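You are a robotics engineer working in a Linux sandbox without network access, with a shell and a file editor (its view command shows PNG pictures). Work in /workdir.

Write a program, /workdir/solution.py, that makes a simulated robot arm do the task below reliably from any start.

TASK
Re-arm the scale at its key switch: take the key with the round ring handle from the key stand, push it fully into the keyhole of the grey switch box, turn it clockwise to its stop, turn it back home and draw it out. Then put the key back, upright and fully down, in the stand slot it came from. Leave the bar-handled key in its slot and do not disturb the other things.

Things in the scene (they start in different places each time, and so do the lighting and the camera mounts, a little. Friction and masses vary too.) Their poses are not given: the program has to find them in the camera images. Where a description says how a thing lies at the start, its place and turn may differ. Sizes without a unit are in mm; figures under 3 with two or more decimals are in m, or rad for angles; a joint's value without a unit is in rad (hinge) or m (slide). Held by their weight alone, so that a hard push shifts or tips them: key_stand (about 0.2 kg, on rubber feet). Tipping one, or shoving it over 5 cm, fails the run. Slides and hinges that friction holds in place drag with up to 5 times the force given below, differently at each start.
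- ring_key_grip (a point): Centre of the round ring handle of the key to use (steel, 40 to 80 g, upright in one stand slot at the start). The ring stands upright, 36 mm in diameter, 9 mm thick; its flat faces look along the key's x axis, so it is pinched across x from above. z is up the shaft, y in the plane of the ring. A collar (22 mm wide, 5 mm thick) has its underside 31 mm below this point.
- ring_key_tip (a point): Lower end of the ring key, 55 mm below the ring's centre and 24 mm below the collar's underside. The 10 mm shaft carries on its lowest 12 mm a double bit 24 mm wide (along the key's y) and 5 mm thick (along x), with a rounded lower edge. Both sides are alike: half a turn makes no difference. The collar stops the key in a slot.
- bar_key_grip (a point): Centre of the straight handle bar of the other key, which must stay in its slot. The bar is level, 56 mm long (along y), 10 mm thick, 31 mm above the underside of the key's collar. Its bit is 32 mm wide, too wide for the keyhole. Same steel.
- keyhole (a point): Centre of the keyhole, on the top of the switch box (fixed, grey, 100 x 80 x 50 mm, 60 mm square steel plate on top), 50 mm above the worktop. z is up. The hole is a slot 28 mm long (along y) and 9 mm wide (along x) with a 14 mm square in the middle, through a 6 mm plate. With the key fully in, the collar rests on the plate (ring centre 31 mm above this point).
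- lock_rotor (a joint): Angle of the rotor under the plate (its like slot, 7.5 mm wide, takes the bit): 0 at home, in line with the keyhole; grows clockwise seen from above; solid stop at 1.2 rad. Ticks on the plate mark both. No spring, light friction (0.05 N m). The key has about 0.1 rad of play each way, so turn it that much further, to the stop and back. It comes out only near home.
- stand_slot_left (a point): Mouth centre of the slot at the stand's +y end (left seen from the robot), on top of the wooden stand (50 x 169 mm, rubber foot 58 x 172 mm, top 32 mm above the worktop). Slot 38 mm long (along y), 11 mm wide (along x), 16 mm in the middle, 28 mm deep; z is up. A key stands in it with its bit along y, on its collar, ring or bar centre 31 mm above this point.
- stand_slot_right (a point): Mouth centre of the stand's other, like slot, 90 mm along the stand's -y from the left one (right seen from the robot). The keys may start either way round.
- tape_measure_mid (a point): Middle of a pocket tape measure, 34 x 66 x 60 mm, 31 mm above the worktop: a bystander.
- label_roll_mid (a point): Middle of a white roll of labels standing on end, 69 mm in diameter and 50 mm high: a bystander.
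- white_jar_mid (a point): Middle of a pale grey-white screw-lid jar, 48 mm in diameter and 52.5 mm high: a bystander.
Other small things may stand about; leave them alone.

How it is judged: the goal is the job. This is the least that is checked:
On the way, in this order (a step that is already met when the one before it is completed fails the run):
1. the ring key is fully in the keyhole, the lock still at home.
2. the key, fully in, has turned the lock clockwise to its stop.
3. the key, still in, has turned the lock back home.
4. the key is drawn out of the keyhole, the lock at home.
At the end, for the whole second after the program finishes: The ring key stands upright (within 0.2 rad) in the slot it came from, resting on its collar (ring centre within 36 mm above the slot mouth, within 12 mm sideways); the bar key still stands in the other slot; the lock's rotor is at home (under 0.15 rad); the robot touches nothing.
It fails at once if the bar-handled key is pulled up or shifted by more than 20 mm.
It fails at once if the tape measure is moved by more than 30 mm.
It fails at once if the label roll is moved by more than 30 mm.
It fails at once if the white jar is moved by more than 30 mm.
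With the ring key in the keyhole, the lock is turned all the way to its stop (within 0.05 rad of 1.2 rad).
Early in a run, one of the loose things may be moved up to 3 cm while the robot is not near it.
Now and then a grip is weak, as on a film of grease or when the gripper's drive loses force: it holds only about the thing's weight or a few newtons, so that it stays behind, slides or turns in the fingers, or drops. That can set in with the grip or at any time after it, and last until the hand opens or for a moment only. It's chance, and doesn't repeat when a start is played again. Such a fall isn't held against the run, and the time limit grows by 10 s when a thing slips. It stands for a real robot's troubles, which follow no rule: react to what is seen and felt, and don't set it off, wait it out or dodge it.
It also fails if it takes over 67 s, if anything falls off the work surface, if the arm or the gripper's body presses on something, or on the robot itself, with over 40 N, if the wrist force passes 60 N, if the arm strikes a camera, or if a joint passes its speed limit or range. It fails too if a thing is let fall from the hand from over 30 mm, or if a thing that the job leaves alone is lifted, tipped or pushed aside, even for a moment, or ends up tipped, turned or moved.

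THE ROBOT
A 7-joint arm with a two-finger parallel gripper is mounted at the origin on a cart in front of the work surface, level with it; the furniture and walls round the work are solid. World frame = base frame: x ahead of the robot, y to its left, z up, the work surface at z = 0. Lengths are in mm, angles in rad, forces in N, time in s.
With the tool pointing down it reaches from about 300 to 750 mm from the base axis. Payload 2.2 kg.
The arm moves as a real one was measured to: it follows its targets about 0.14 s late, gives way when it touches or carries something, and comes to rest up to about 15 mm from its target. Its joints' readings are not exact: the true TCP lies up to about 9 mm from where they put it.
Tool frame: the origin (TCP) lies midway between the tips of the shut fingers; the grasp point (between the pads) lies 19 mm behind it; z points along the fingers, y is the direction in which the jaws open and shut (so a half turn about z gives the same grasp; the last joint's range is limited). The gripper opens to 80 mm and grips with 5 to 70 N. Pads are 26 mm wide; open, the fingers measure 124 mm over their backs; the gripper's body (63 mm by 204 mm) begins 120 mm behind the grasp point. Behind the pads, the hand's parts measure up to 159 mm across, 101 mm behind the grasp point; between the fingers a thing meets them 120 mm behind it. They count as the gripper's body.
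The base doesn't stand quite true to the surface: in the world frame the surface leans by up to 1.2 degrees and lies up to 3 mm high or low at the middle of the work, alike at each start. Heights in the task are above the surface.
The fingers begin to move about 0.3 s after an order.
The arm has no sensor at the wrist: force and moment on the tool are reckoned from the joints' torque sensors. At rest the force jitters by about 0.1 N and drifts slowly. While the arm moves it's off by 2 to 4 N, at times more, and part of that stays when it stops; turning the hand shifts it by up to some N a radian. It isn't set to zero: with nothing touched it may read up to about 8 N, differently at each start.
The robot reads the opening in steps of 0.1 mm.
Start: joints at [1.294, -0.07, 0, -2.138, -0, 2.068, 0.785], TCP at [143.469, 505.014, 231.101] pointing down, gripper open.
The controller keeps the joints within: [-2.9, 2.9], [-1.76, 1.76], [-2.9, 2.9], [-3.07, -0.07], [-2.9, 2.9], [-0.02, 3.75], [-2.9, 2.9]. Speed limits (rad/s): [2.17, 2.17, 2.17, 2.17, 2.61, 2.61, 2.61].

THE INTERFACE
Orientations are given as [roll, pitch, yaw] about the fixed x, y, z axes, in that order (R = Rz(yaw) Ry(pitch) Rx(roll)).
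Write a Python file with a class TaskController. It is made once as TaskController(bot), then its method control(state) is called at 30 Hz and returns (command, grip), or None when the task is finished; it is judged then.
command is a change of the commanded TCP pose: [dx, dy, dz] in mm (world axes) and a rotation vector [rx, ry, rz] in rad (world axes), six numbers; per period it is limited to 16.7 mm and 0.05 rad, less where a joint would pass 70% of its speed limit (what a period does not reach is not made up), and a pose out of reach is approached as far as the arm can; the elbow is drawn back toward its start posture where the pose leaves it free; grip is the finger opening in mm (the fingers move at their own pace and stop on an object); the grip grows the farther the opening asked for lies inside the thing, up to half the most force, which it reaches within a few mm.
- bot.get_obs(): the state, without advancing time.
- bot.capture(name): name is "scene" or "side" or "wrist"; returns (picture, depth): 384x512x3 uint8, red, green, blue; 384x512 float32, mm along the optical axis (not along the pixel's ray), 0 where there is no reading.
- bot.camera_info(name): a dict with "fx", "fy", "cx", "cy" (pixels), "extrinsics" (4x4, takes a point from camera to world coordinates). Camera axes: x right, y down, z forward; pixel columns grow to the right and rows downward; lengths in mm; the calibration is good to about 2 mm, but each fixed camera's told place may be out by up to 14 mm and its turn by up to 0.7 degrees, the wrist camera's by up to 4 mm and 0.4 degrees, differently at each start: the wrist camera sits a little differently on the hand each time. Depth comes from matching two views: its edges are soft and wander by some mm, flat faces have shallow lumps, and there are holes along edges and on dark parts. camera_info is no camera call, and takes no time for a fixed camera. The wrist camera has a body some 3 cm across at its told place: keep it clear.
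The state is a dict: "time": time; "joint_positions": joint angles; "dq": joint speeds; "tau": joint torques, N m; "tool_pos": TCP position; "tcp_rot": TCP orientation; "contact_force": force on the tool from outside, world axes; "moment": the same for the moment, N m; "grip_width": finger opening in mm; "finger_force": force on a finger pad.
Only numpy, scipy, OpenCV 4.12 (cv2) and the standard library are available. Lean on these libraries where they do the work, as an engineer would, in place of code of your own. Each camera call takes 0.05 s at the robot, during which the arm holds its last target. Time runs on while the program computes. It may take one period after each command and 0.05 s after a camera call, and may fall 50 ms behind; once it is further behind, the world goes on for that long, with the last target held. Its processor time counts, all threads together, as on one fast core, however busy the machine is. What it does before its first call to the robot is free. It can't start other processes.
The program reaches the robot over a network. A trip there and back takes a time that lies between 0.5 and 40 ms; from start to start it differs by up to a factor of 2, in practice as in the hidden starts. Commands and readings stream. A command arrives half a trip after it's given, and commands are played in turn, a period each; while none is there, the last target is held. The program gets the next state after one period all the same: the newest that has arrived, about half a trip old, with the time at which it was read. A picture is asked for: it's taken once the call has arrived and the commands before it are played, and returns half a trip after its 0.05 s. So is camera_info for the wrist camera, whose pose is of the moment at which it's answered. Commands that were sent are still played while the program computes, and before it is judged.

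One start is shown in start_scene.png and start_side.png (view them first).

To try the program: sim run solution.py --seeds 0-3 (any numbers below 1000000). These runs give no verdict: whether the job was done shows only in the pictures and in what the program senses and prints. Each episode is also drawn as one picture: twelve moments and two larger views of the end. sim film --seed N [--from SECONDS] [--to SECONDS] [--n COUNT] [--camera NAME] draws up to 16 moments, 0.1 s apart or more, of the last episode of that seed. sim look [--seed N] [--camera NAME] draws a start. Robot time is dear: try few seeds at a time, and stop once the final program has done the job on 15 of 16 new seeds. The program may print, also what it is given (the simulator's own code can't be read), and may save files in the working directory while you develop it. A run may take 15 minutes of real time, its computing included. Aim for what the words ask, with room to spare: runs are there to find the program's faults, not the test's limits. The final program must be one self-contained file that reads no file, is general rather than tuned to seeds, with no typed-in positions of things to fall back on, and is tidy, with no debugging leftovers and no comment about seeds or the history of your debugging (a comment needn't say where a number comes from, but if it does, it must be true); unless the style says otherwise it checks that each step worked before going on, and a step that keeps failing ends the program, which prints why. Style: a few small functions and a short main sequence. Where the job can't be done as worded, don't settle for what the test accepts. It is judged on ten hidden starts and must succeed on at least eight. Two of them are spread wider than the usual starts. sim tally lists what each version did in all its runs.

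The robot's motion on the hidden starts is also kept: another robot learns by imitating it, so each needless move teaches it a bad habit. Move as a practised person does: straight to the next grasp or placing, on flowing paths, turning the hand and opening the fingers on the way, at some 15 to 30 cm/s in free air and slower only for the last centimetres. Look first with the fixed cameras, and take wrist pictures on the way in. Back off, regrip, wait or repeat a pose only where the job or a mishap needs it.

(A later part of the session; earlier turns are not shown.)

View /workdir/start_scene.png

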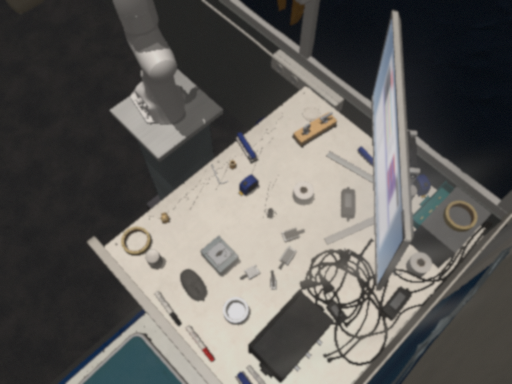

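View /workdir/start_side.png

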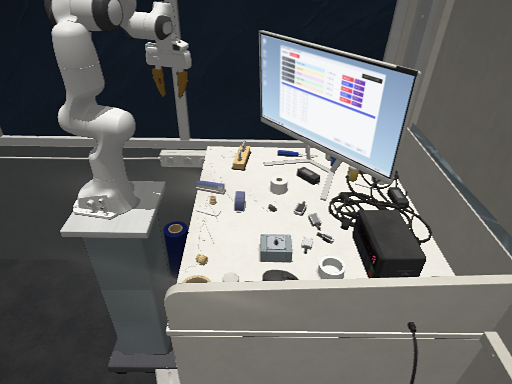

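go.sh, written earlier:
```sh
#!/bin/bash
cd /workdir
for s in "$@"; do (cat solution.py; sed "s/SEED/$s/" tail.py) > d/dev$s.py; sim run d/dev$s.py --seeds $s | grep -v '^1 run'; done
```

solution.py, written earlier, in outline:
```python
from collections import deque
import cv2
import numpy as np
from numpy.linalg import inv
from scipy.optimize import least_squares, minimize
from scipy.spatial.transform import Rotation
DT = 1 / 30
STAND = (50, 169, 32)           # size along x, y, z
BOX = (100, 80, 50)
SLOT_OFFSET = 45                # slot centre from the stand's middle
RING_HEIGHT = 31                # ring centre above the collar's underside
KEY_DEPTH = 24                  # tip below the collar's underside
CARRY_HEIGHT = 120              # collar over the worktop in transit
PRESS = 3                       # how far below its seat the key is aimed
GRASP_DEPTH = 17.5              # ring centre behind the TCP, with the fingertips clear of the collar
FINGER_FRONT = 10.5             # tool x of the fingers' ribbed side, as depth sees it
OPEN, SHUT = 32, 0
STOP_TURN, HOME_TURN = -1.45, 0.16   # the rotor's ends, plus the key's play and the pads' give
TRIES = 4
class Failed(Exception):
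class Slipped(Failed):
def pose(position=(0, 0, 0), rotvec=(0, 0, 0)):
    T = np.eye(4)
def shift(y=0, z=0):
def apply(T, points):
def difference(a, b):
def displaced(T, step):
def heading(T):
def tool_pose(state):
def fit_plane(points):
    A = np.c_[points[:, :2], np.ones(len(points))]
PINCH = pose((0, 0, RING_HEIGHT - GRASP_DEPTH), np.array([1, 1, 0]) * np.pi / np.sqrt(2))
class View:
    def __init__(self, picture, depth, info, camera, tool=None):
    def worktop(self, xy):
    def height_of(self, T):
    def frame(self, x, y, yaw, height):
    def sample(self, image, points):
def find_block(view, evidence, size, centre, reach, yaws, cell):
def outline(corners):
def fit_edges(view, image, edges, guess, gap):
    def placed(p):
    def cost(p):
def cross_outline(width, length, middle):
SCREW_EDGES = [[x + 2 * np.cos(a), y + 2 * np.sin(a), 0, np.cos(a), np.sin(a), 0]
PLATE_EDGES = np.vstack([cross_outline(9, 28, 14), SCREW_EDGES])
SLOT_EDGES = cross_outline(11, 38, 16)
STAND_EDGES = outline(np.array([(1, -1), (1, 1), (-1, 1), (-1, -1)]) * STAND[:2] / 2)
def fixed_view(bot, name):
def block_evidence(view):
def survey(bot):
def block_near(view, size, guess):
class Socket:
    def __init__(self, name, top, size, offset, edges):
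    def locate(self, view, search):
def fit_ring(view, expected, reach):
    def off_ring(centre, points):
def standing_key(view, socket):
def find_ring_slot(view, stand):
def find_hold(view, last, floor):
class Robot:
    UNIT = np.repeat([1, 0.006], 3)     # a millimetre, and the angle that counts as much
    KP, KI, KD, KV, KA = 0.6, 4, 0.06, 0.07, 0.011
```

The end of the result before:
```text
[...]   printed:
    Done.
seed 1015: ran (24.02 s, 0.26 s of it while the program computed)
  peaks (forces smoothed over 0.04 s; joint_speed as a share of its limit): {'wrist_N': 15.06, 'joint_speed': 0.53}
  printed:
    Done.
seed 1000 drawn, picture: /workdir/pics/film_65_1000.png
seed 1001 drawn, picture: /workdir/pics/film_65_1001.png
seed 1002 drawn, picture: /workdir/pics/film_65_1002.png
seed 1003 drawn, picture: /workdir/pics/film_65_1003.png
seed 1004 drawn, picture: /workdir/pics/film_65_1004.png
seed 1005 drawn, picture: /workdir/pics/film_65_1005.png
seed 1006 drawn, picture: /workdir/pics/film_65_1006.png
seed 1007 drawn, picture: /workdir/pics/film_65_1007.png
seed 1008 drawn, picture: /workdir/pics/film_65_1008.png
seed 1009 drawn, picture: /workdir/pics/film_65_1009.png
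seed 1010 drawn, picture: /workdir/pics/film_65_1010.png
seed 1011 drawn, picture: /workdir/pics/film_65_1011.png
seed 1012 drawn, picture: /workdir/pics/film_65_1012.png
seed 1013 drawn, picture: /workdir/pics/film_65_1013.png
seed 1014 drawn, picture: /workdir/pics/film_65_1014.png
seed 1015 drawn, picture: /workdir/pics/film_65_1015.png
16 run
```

```bash
cd /workdir; python3 - <<'E'
import cv2,numpy as np
a=[];b=[]
for s in range(1000,1016):
    im=cv2.imread(f'pics/film_65_{s}.png');a.append(cv2.resize(im[675:,:600],(480,360)))
    f,l=im[:225,:300],im[450:675,900:];o=l.copy();o[cv2.absdiff(f,l).max(2)>45]=(0,0,255);b.append(cv2.resize(o[45:,40:280],(480,360)))
for n,x in(('o',a),('o2',b)): cv2.imwrite(f'd/{n}.png',np.vstack([np.hstack(x[k:k+4]) for k in range(0,16,4)]))
E
sim tally | tail -8; grep -n -i -e dbg -e seed -e 'open(' -e print solution.py; awk 'length>120' solution.py
```

View /workdir/d/o.png

View /workdir/d/o2.png

```text
version 31, d/dev148.py: 1 runs, on seeds 148; peak wrist force 15 N, highest fall 0 mm, largest shift of a thing to be left alone 3 mm
version 32, d/dev107.py: 1 runs, on seeds 107; peak wrist force 16 N, highest fall 0 mm, largest shift of a thing to be left alone 3 mm
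version 33, d/dev119.py: 1 runs, on seeds 119; peak wrist force 12 N, highest fall 0 mm, largest shift of a thing to be left alone 3 mm
version 34, d/dev26.py: 1 runs, on seeds 26; peak wrist force 22 N, highest fall 0 mm, largest shift of a thing to be left alone 3 mm
version 35, d/dev21.py: 1 runs, on seeds 21; peak wrist force 12 N, highest fall 0 mm, largest shift of a thing to be left alone 3 mm
version 36, d/dev23.py: 1 runs, on seeds 23; peak wrist force 2 N, highest fall 38 mm, largest shift of a thing to be left alone 448 mm
version 37, d/dev6.py: 1 runs, on seeds 6; peak wrist force 12 N, highest fall 0 mm, largest shift of a thing to be left alone 3 mm
version 38, solution.py as it stands: 16 runs, on seeds 1000-1015; peak wrist force 17 N, highest fall 0 mm, largest shift of a thing to be left alone 4 mm
513:            print("Recovering:", mishap)
565:    print("Done.")
580:            print("Stopped:", reason)
```

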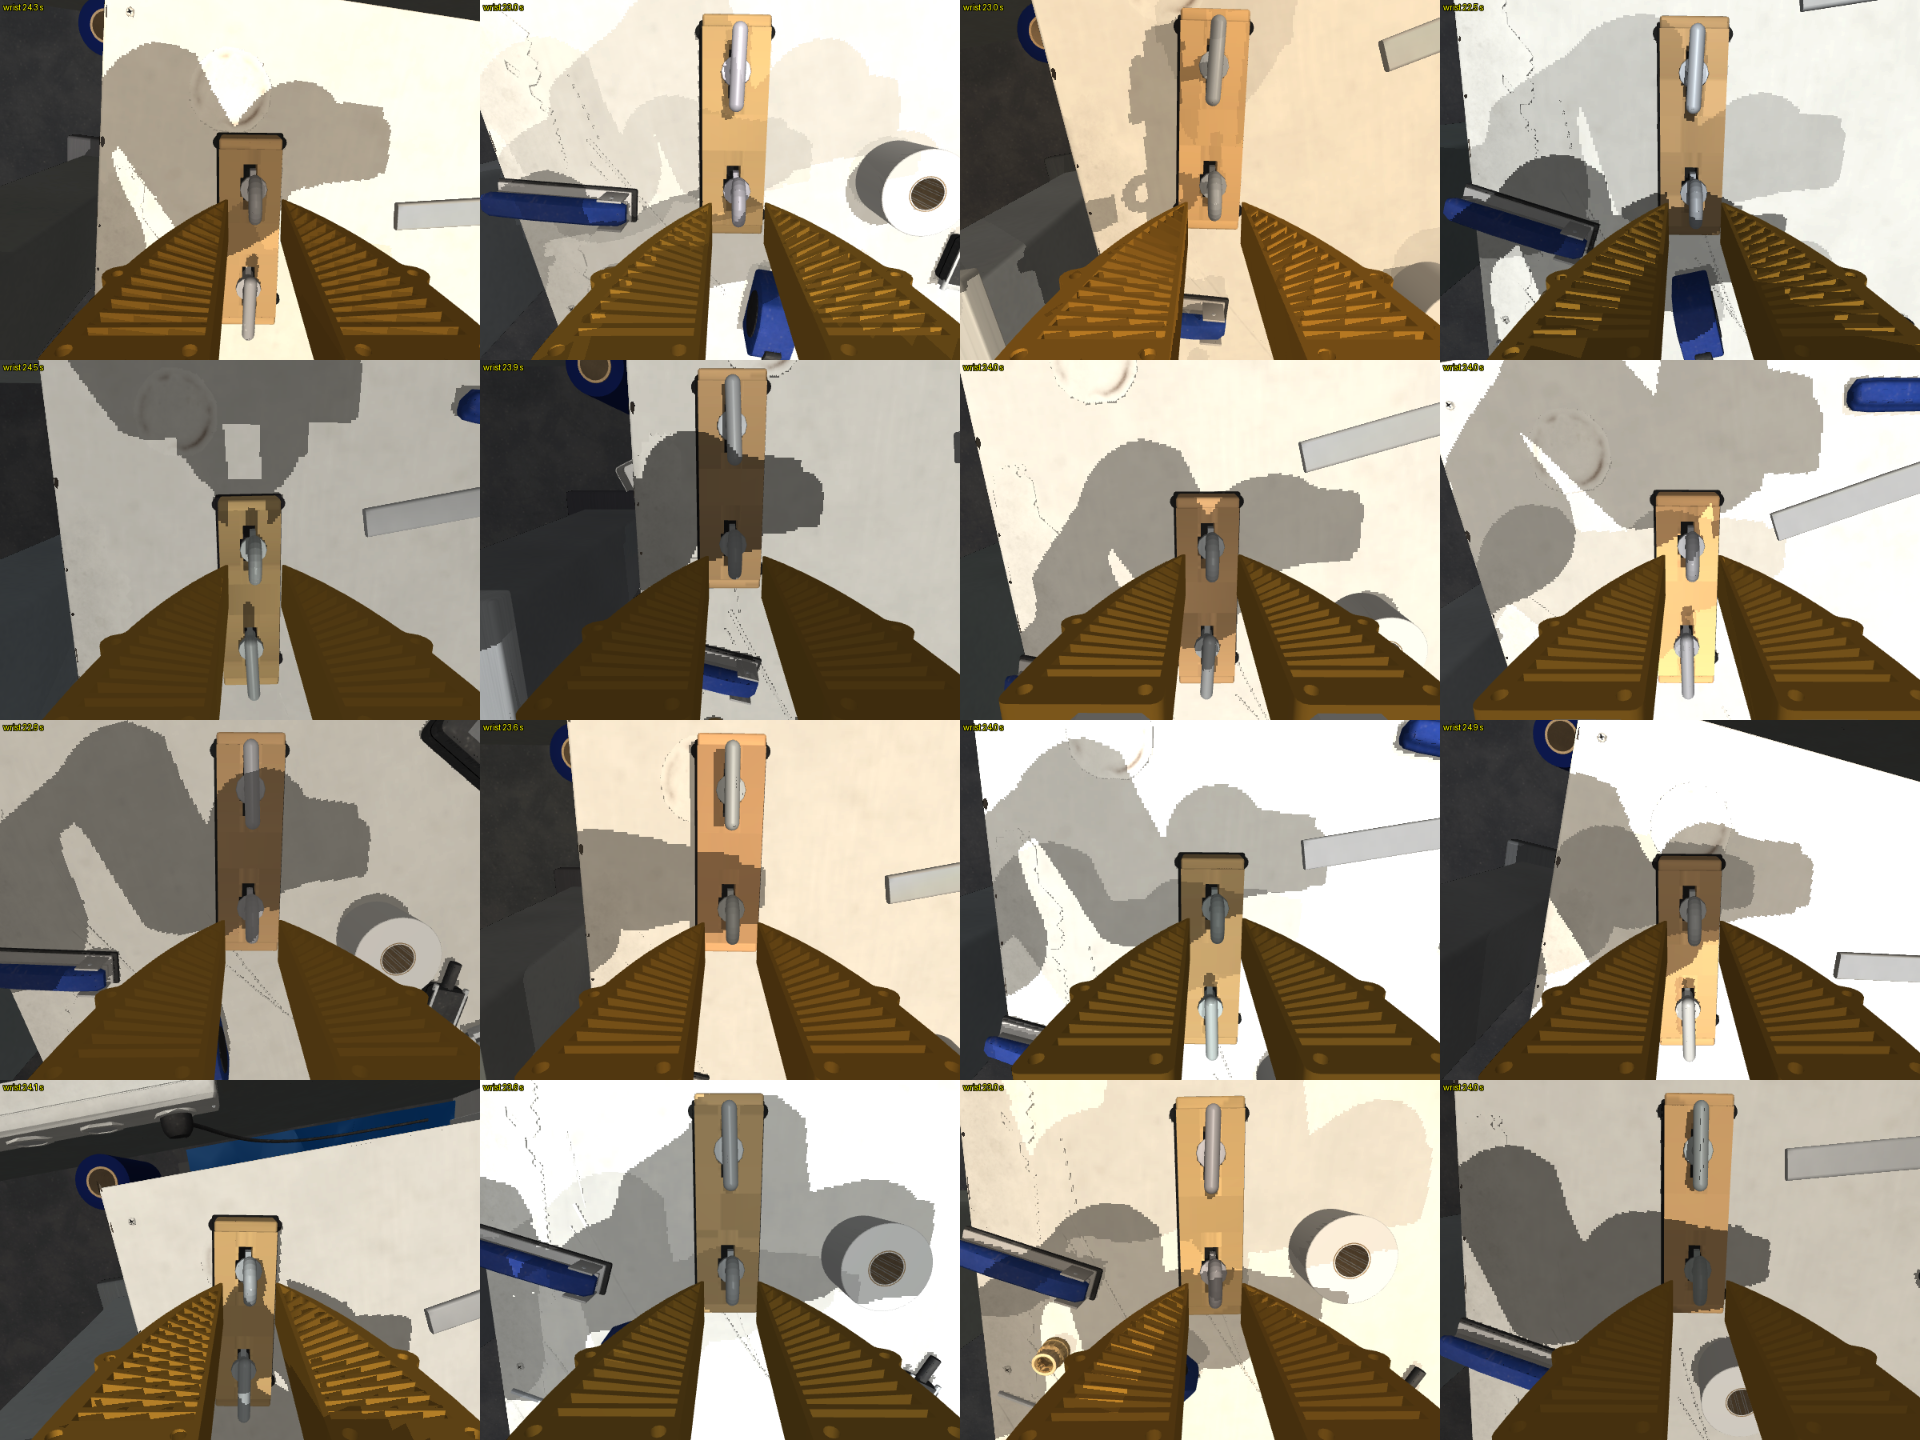

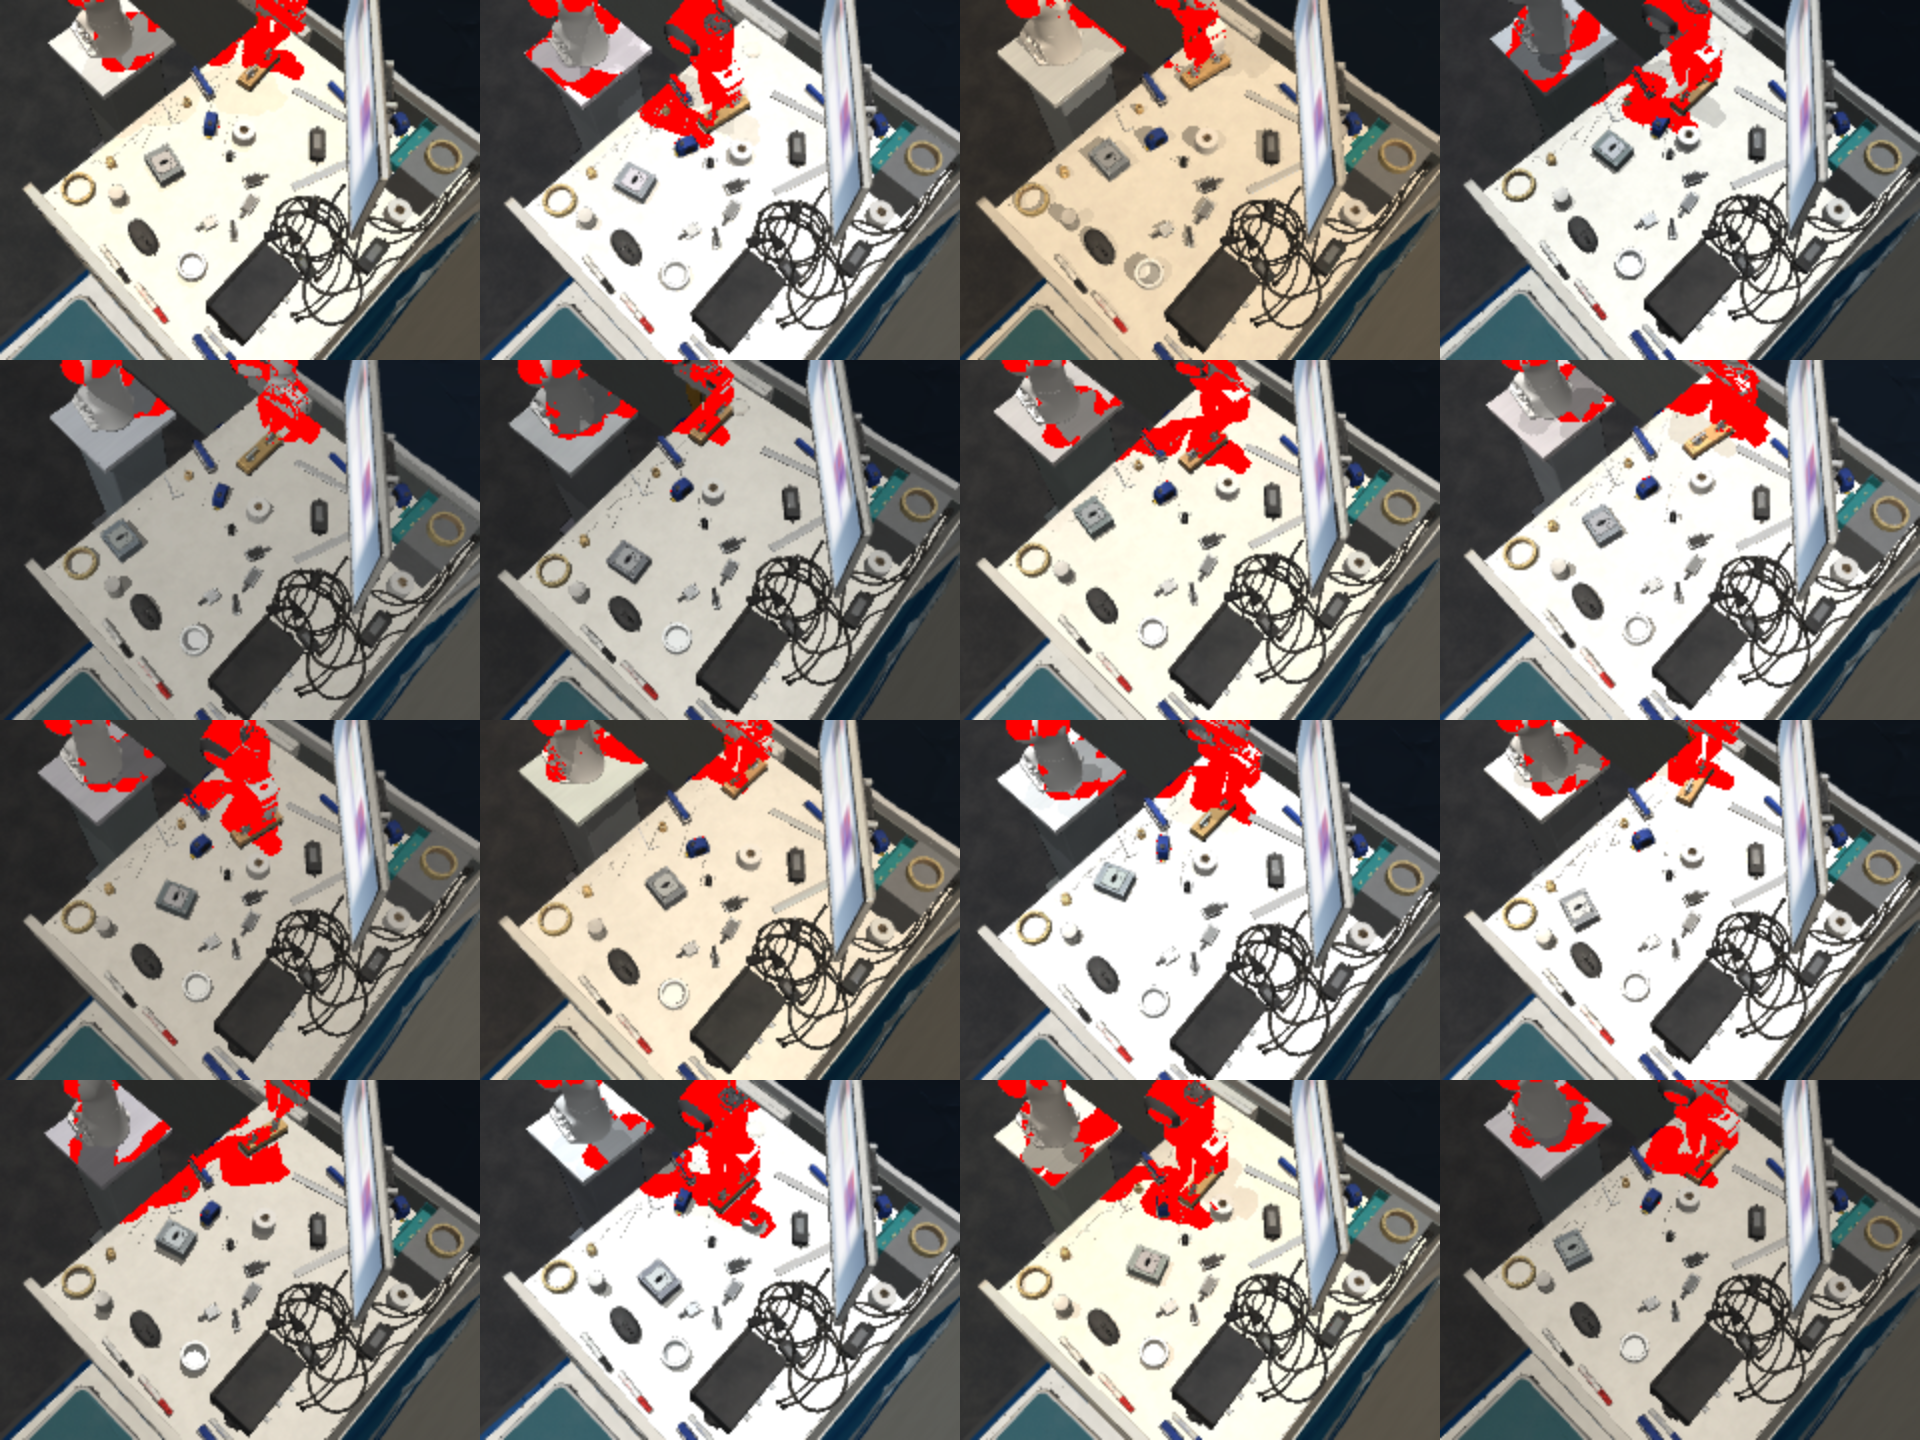

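```bash
cd /workdir; sim tally | sed 's/largest shift of a thing to be left alone/shift/; s/peak wrist force//' | cut -c1-150
```

```text
versions 1-26: 38 runs
version 27, d/dev24.py: 1 runs, on seeds 24;  16 N, highest fall 0 mm, shift 2 mm
version 28, d/dev26.py: 1 runs, on seeds 26;  12 N, highest fall 0 mm, shift 3 mm
version 29, d/dev27.py: 1 runs, on seeds 27;  17 N, highest fall 0 mm, shift 4 mm
version 30, d/dev116.py: 1 runs, on seeds 116;  14 N, highest fall 0 mm, shift 2 mm
version 31, d/dev148.py: 1 runs, on seeds 148;  15 N, highest fall 0 mm, shift 3 mm
version 32, d/dev107.py: 1 runs, on seeds 107;  16 N, highest fall 0 mm, shift 3 mm
version 33, d/dev119.py: 1 runs, on seeds 119;  12 N, highest fall 0 mm, shift 3 mm
version 34, d/dev26.py: 1 runs, on seeds 26;  22 N, highest fall 0 mm, shift 3 mm
version 35, d/dev21.py: 1 runs, on seeds 21;  12 N, highest fall 0 mm, shift 3 mm
version 36, d/dev23.py: 1 runs, on seeds 23;  2 N, highest fall 38 mm, shift 448 mm
version 37, d/dev6.py: 1 runs, on seeds 6;  12 N, highest fall 0 mm, shift 3 mm
version 38, solution.py as it stands: 16 runs, on seeds 1000-1015;  17 N, highest fall 0 mm, shift 4 mm
```

```bash
cd /workdir; cat > d/idle.py <<'E'
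class TaskController:
    def __init__(s,bot): pass
    def control(s,st): return ([0]*6,80) if st['time']<23.5 else None
E
sim run d/idle.py --seeds 27 | head -1; sim tally | tail -2; mkdir -p dev; for f in *.py go.sh; do [ $f = solution.py ] || mv $f dev/; done; ls
```

```text
seed 27: ran (24.86 s)
version 38, solution.py as it stands: 16 runs, on seeds 1000-1015; peak wrist force 17 N, highest fall 0 mm, largest shift of a thing to be left alone 4 mm
version 39, d/idle.py: 1 runs, on seeds 27; peak wrist force 0 N, highest fall 0 mm, largest shift of a thing to be left alone 0 mm
d
dev
pics
solution.py
start_scene.png
start_side.png
```

```bash
cd /workdir; python3 -B - <<'E'
import pickle,glob
from solution import *
np.set_printoptions(precision=1,suppress=True)
def stand_of(v,g):
    drop=np.where(v.height<40,1-np.clip(v.height/32,.3,1),np.nan);return fit_edges(v,drop,STAND_EDGES,block_near(v,STAND,g),2.5)[1]
for s,t in((24,2),(27,4),(116,2),(148,3),(107,3),(119,3),(21,3),(6,3)):
    pics=pickle.load(open(f'd/run{s}.pkl','rb'))[1];v=View(*pics[0][:4]);_,T=find_block(v,block_evidence(v)[0],STAND,(300,0),560,np.arange(-1.5,1.6,.1),5)
    a,b=View(*pics[3][:4]),View(*pics[-1][:4]);slot,k0=find_ring_slot(a,T);S0=stand_of(a,T);S1=stand_of(b,S0);d=difference(S1,S0)
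    print(s,'tally',t,'stand',d[:2],round(d[5],3),'ring',difference(standing_key(b,slot),k0)[:3])
o=[]
for s in(23,27):
    f=max(glob.glob(f'pics/film_*_{s}.png'),key=lambda x:int(x.split('_')[1]));im=cv2.imread(f)
    f,l=im[:225,:300],im[450:675,900:];x=l.copy();x[cv2.absdiff(f,l).max(2)>45]=(0,0,255)
    o.append(np.hstack([cv2.resize(k[45:,40:280],(660,495)) for k in(f,l,x)]))
cv2.imwrite('d/o.png',np.vstack(o))
E
```

View /workdir/d/o.png

```text
24 tally 2 stand [-0.5 -0.1] -0.011 ring [ 1.9 -1.1 -0.1]
27 tally 4 stand [-1.1  0.5] 0.007 ring [2.8 0.4 0.5]
116 tally 2 stand [-0.4  0.1] -0.01 ring [ 1.2  0.8 -0.2]
148 tally 3 stand [ 0.6 -0.2] 0.006 ring [ 1.7  0.7 -0.3]
107 tally 3 stand [-0.7 -0.1] -0.02 ring [ 1.9 -1.7  0.2]
119 tally 3 stand [-0.6  0.4] 0.007 ring [ 2.5 -1.4 -0.3]
21 tally 3 stand [-1.2 -0.6] -0.003 ring [ 1.5 -1.9  0.1]
6 tally 3 stand [-0.6 -1.4] -0.003 ring [ 2.9 -1.4 -0.8]
```

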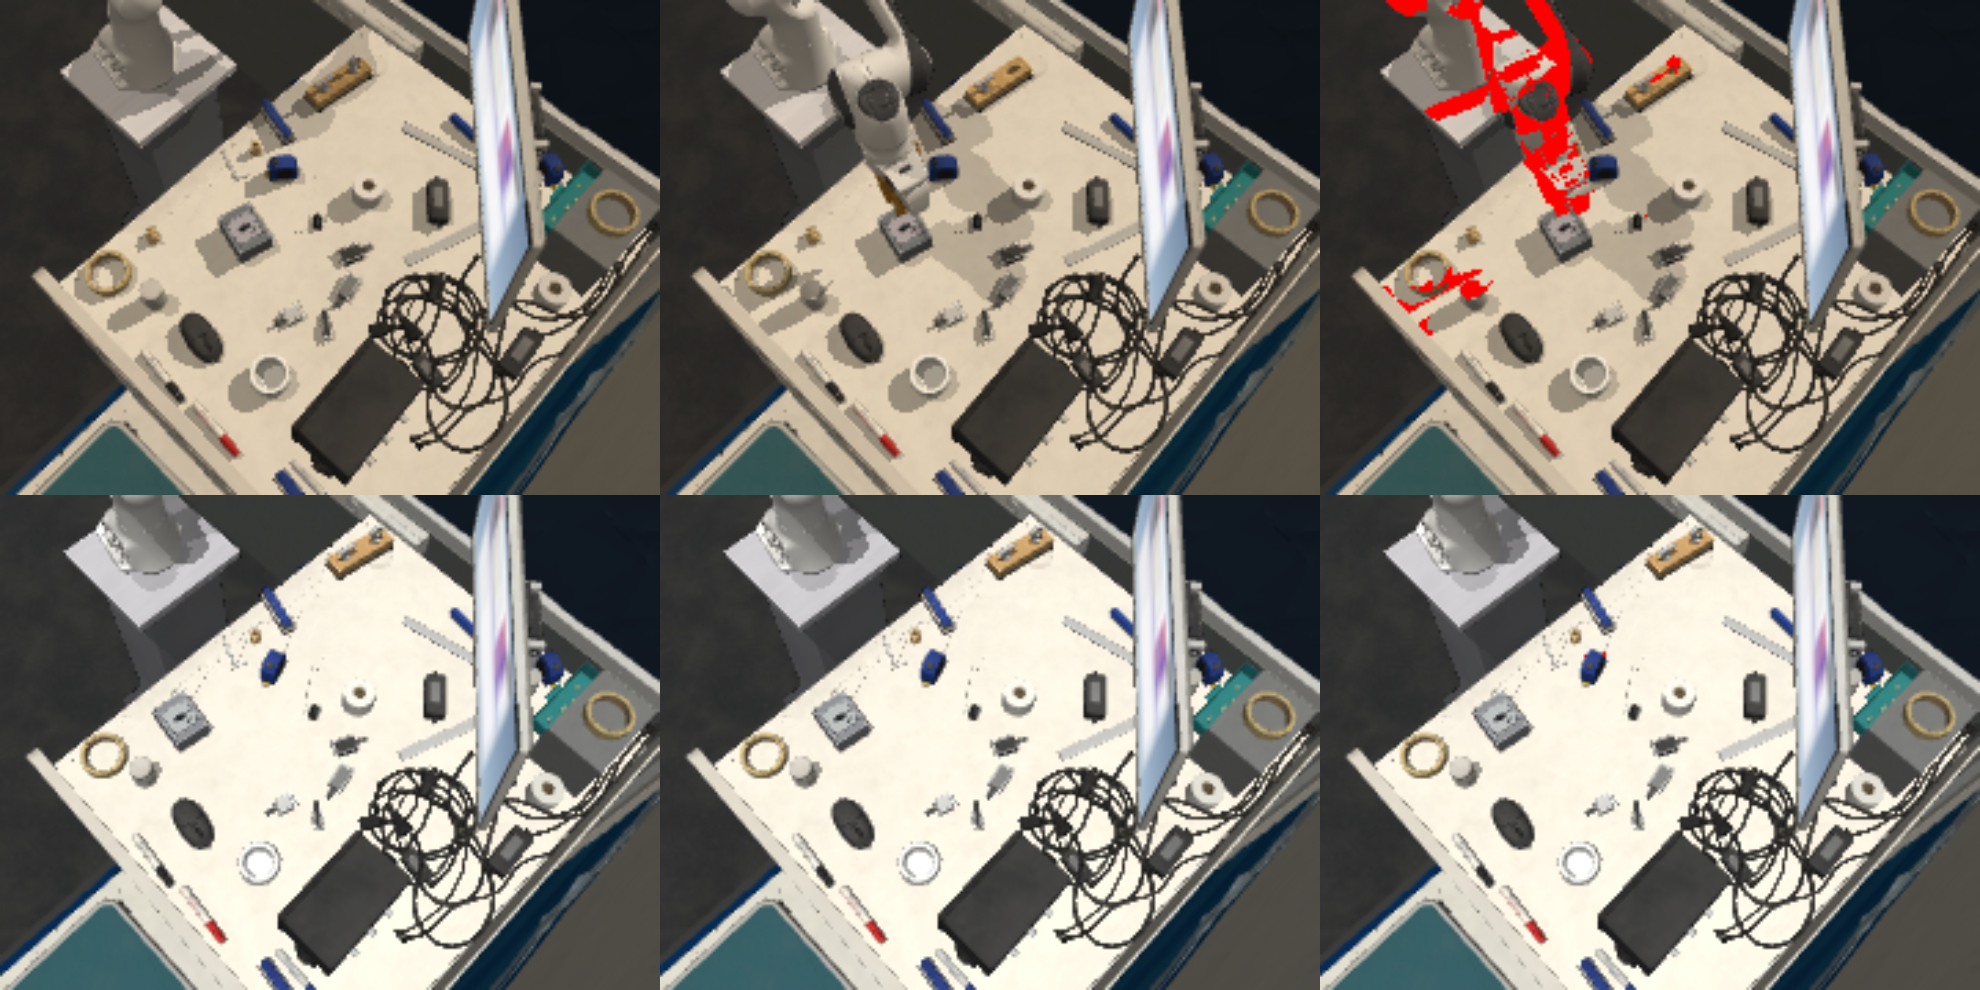

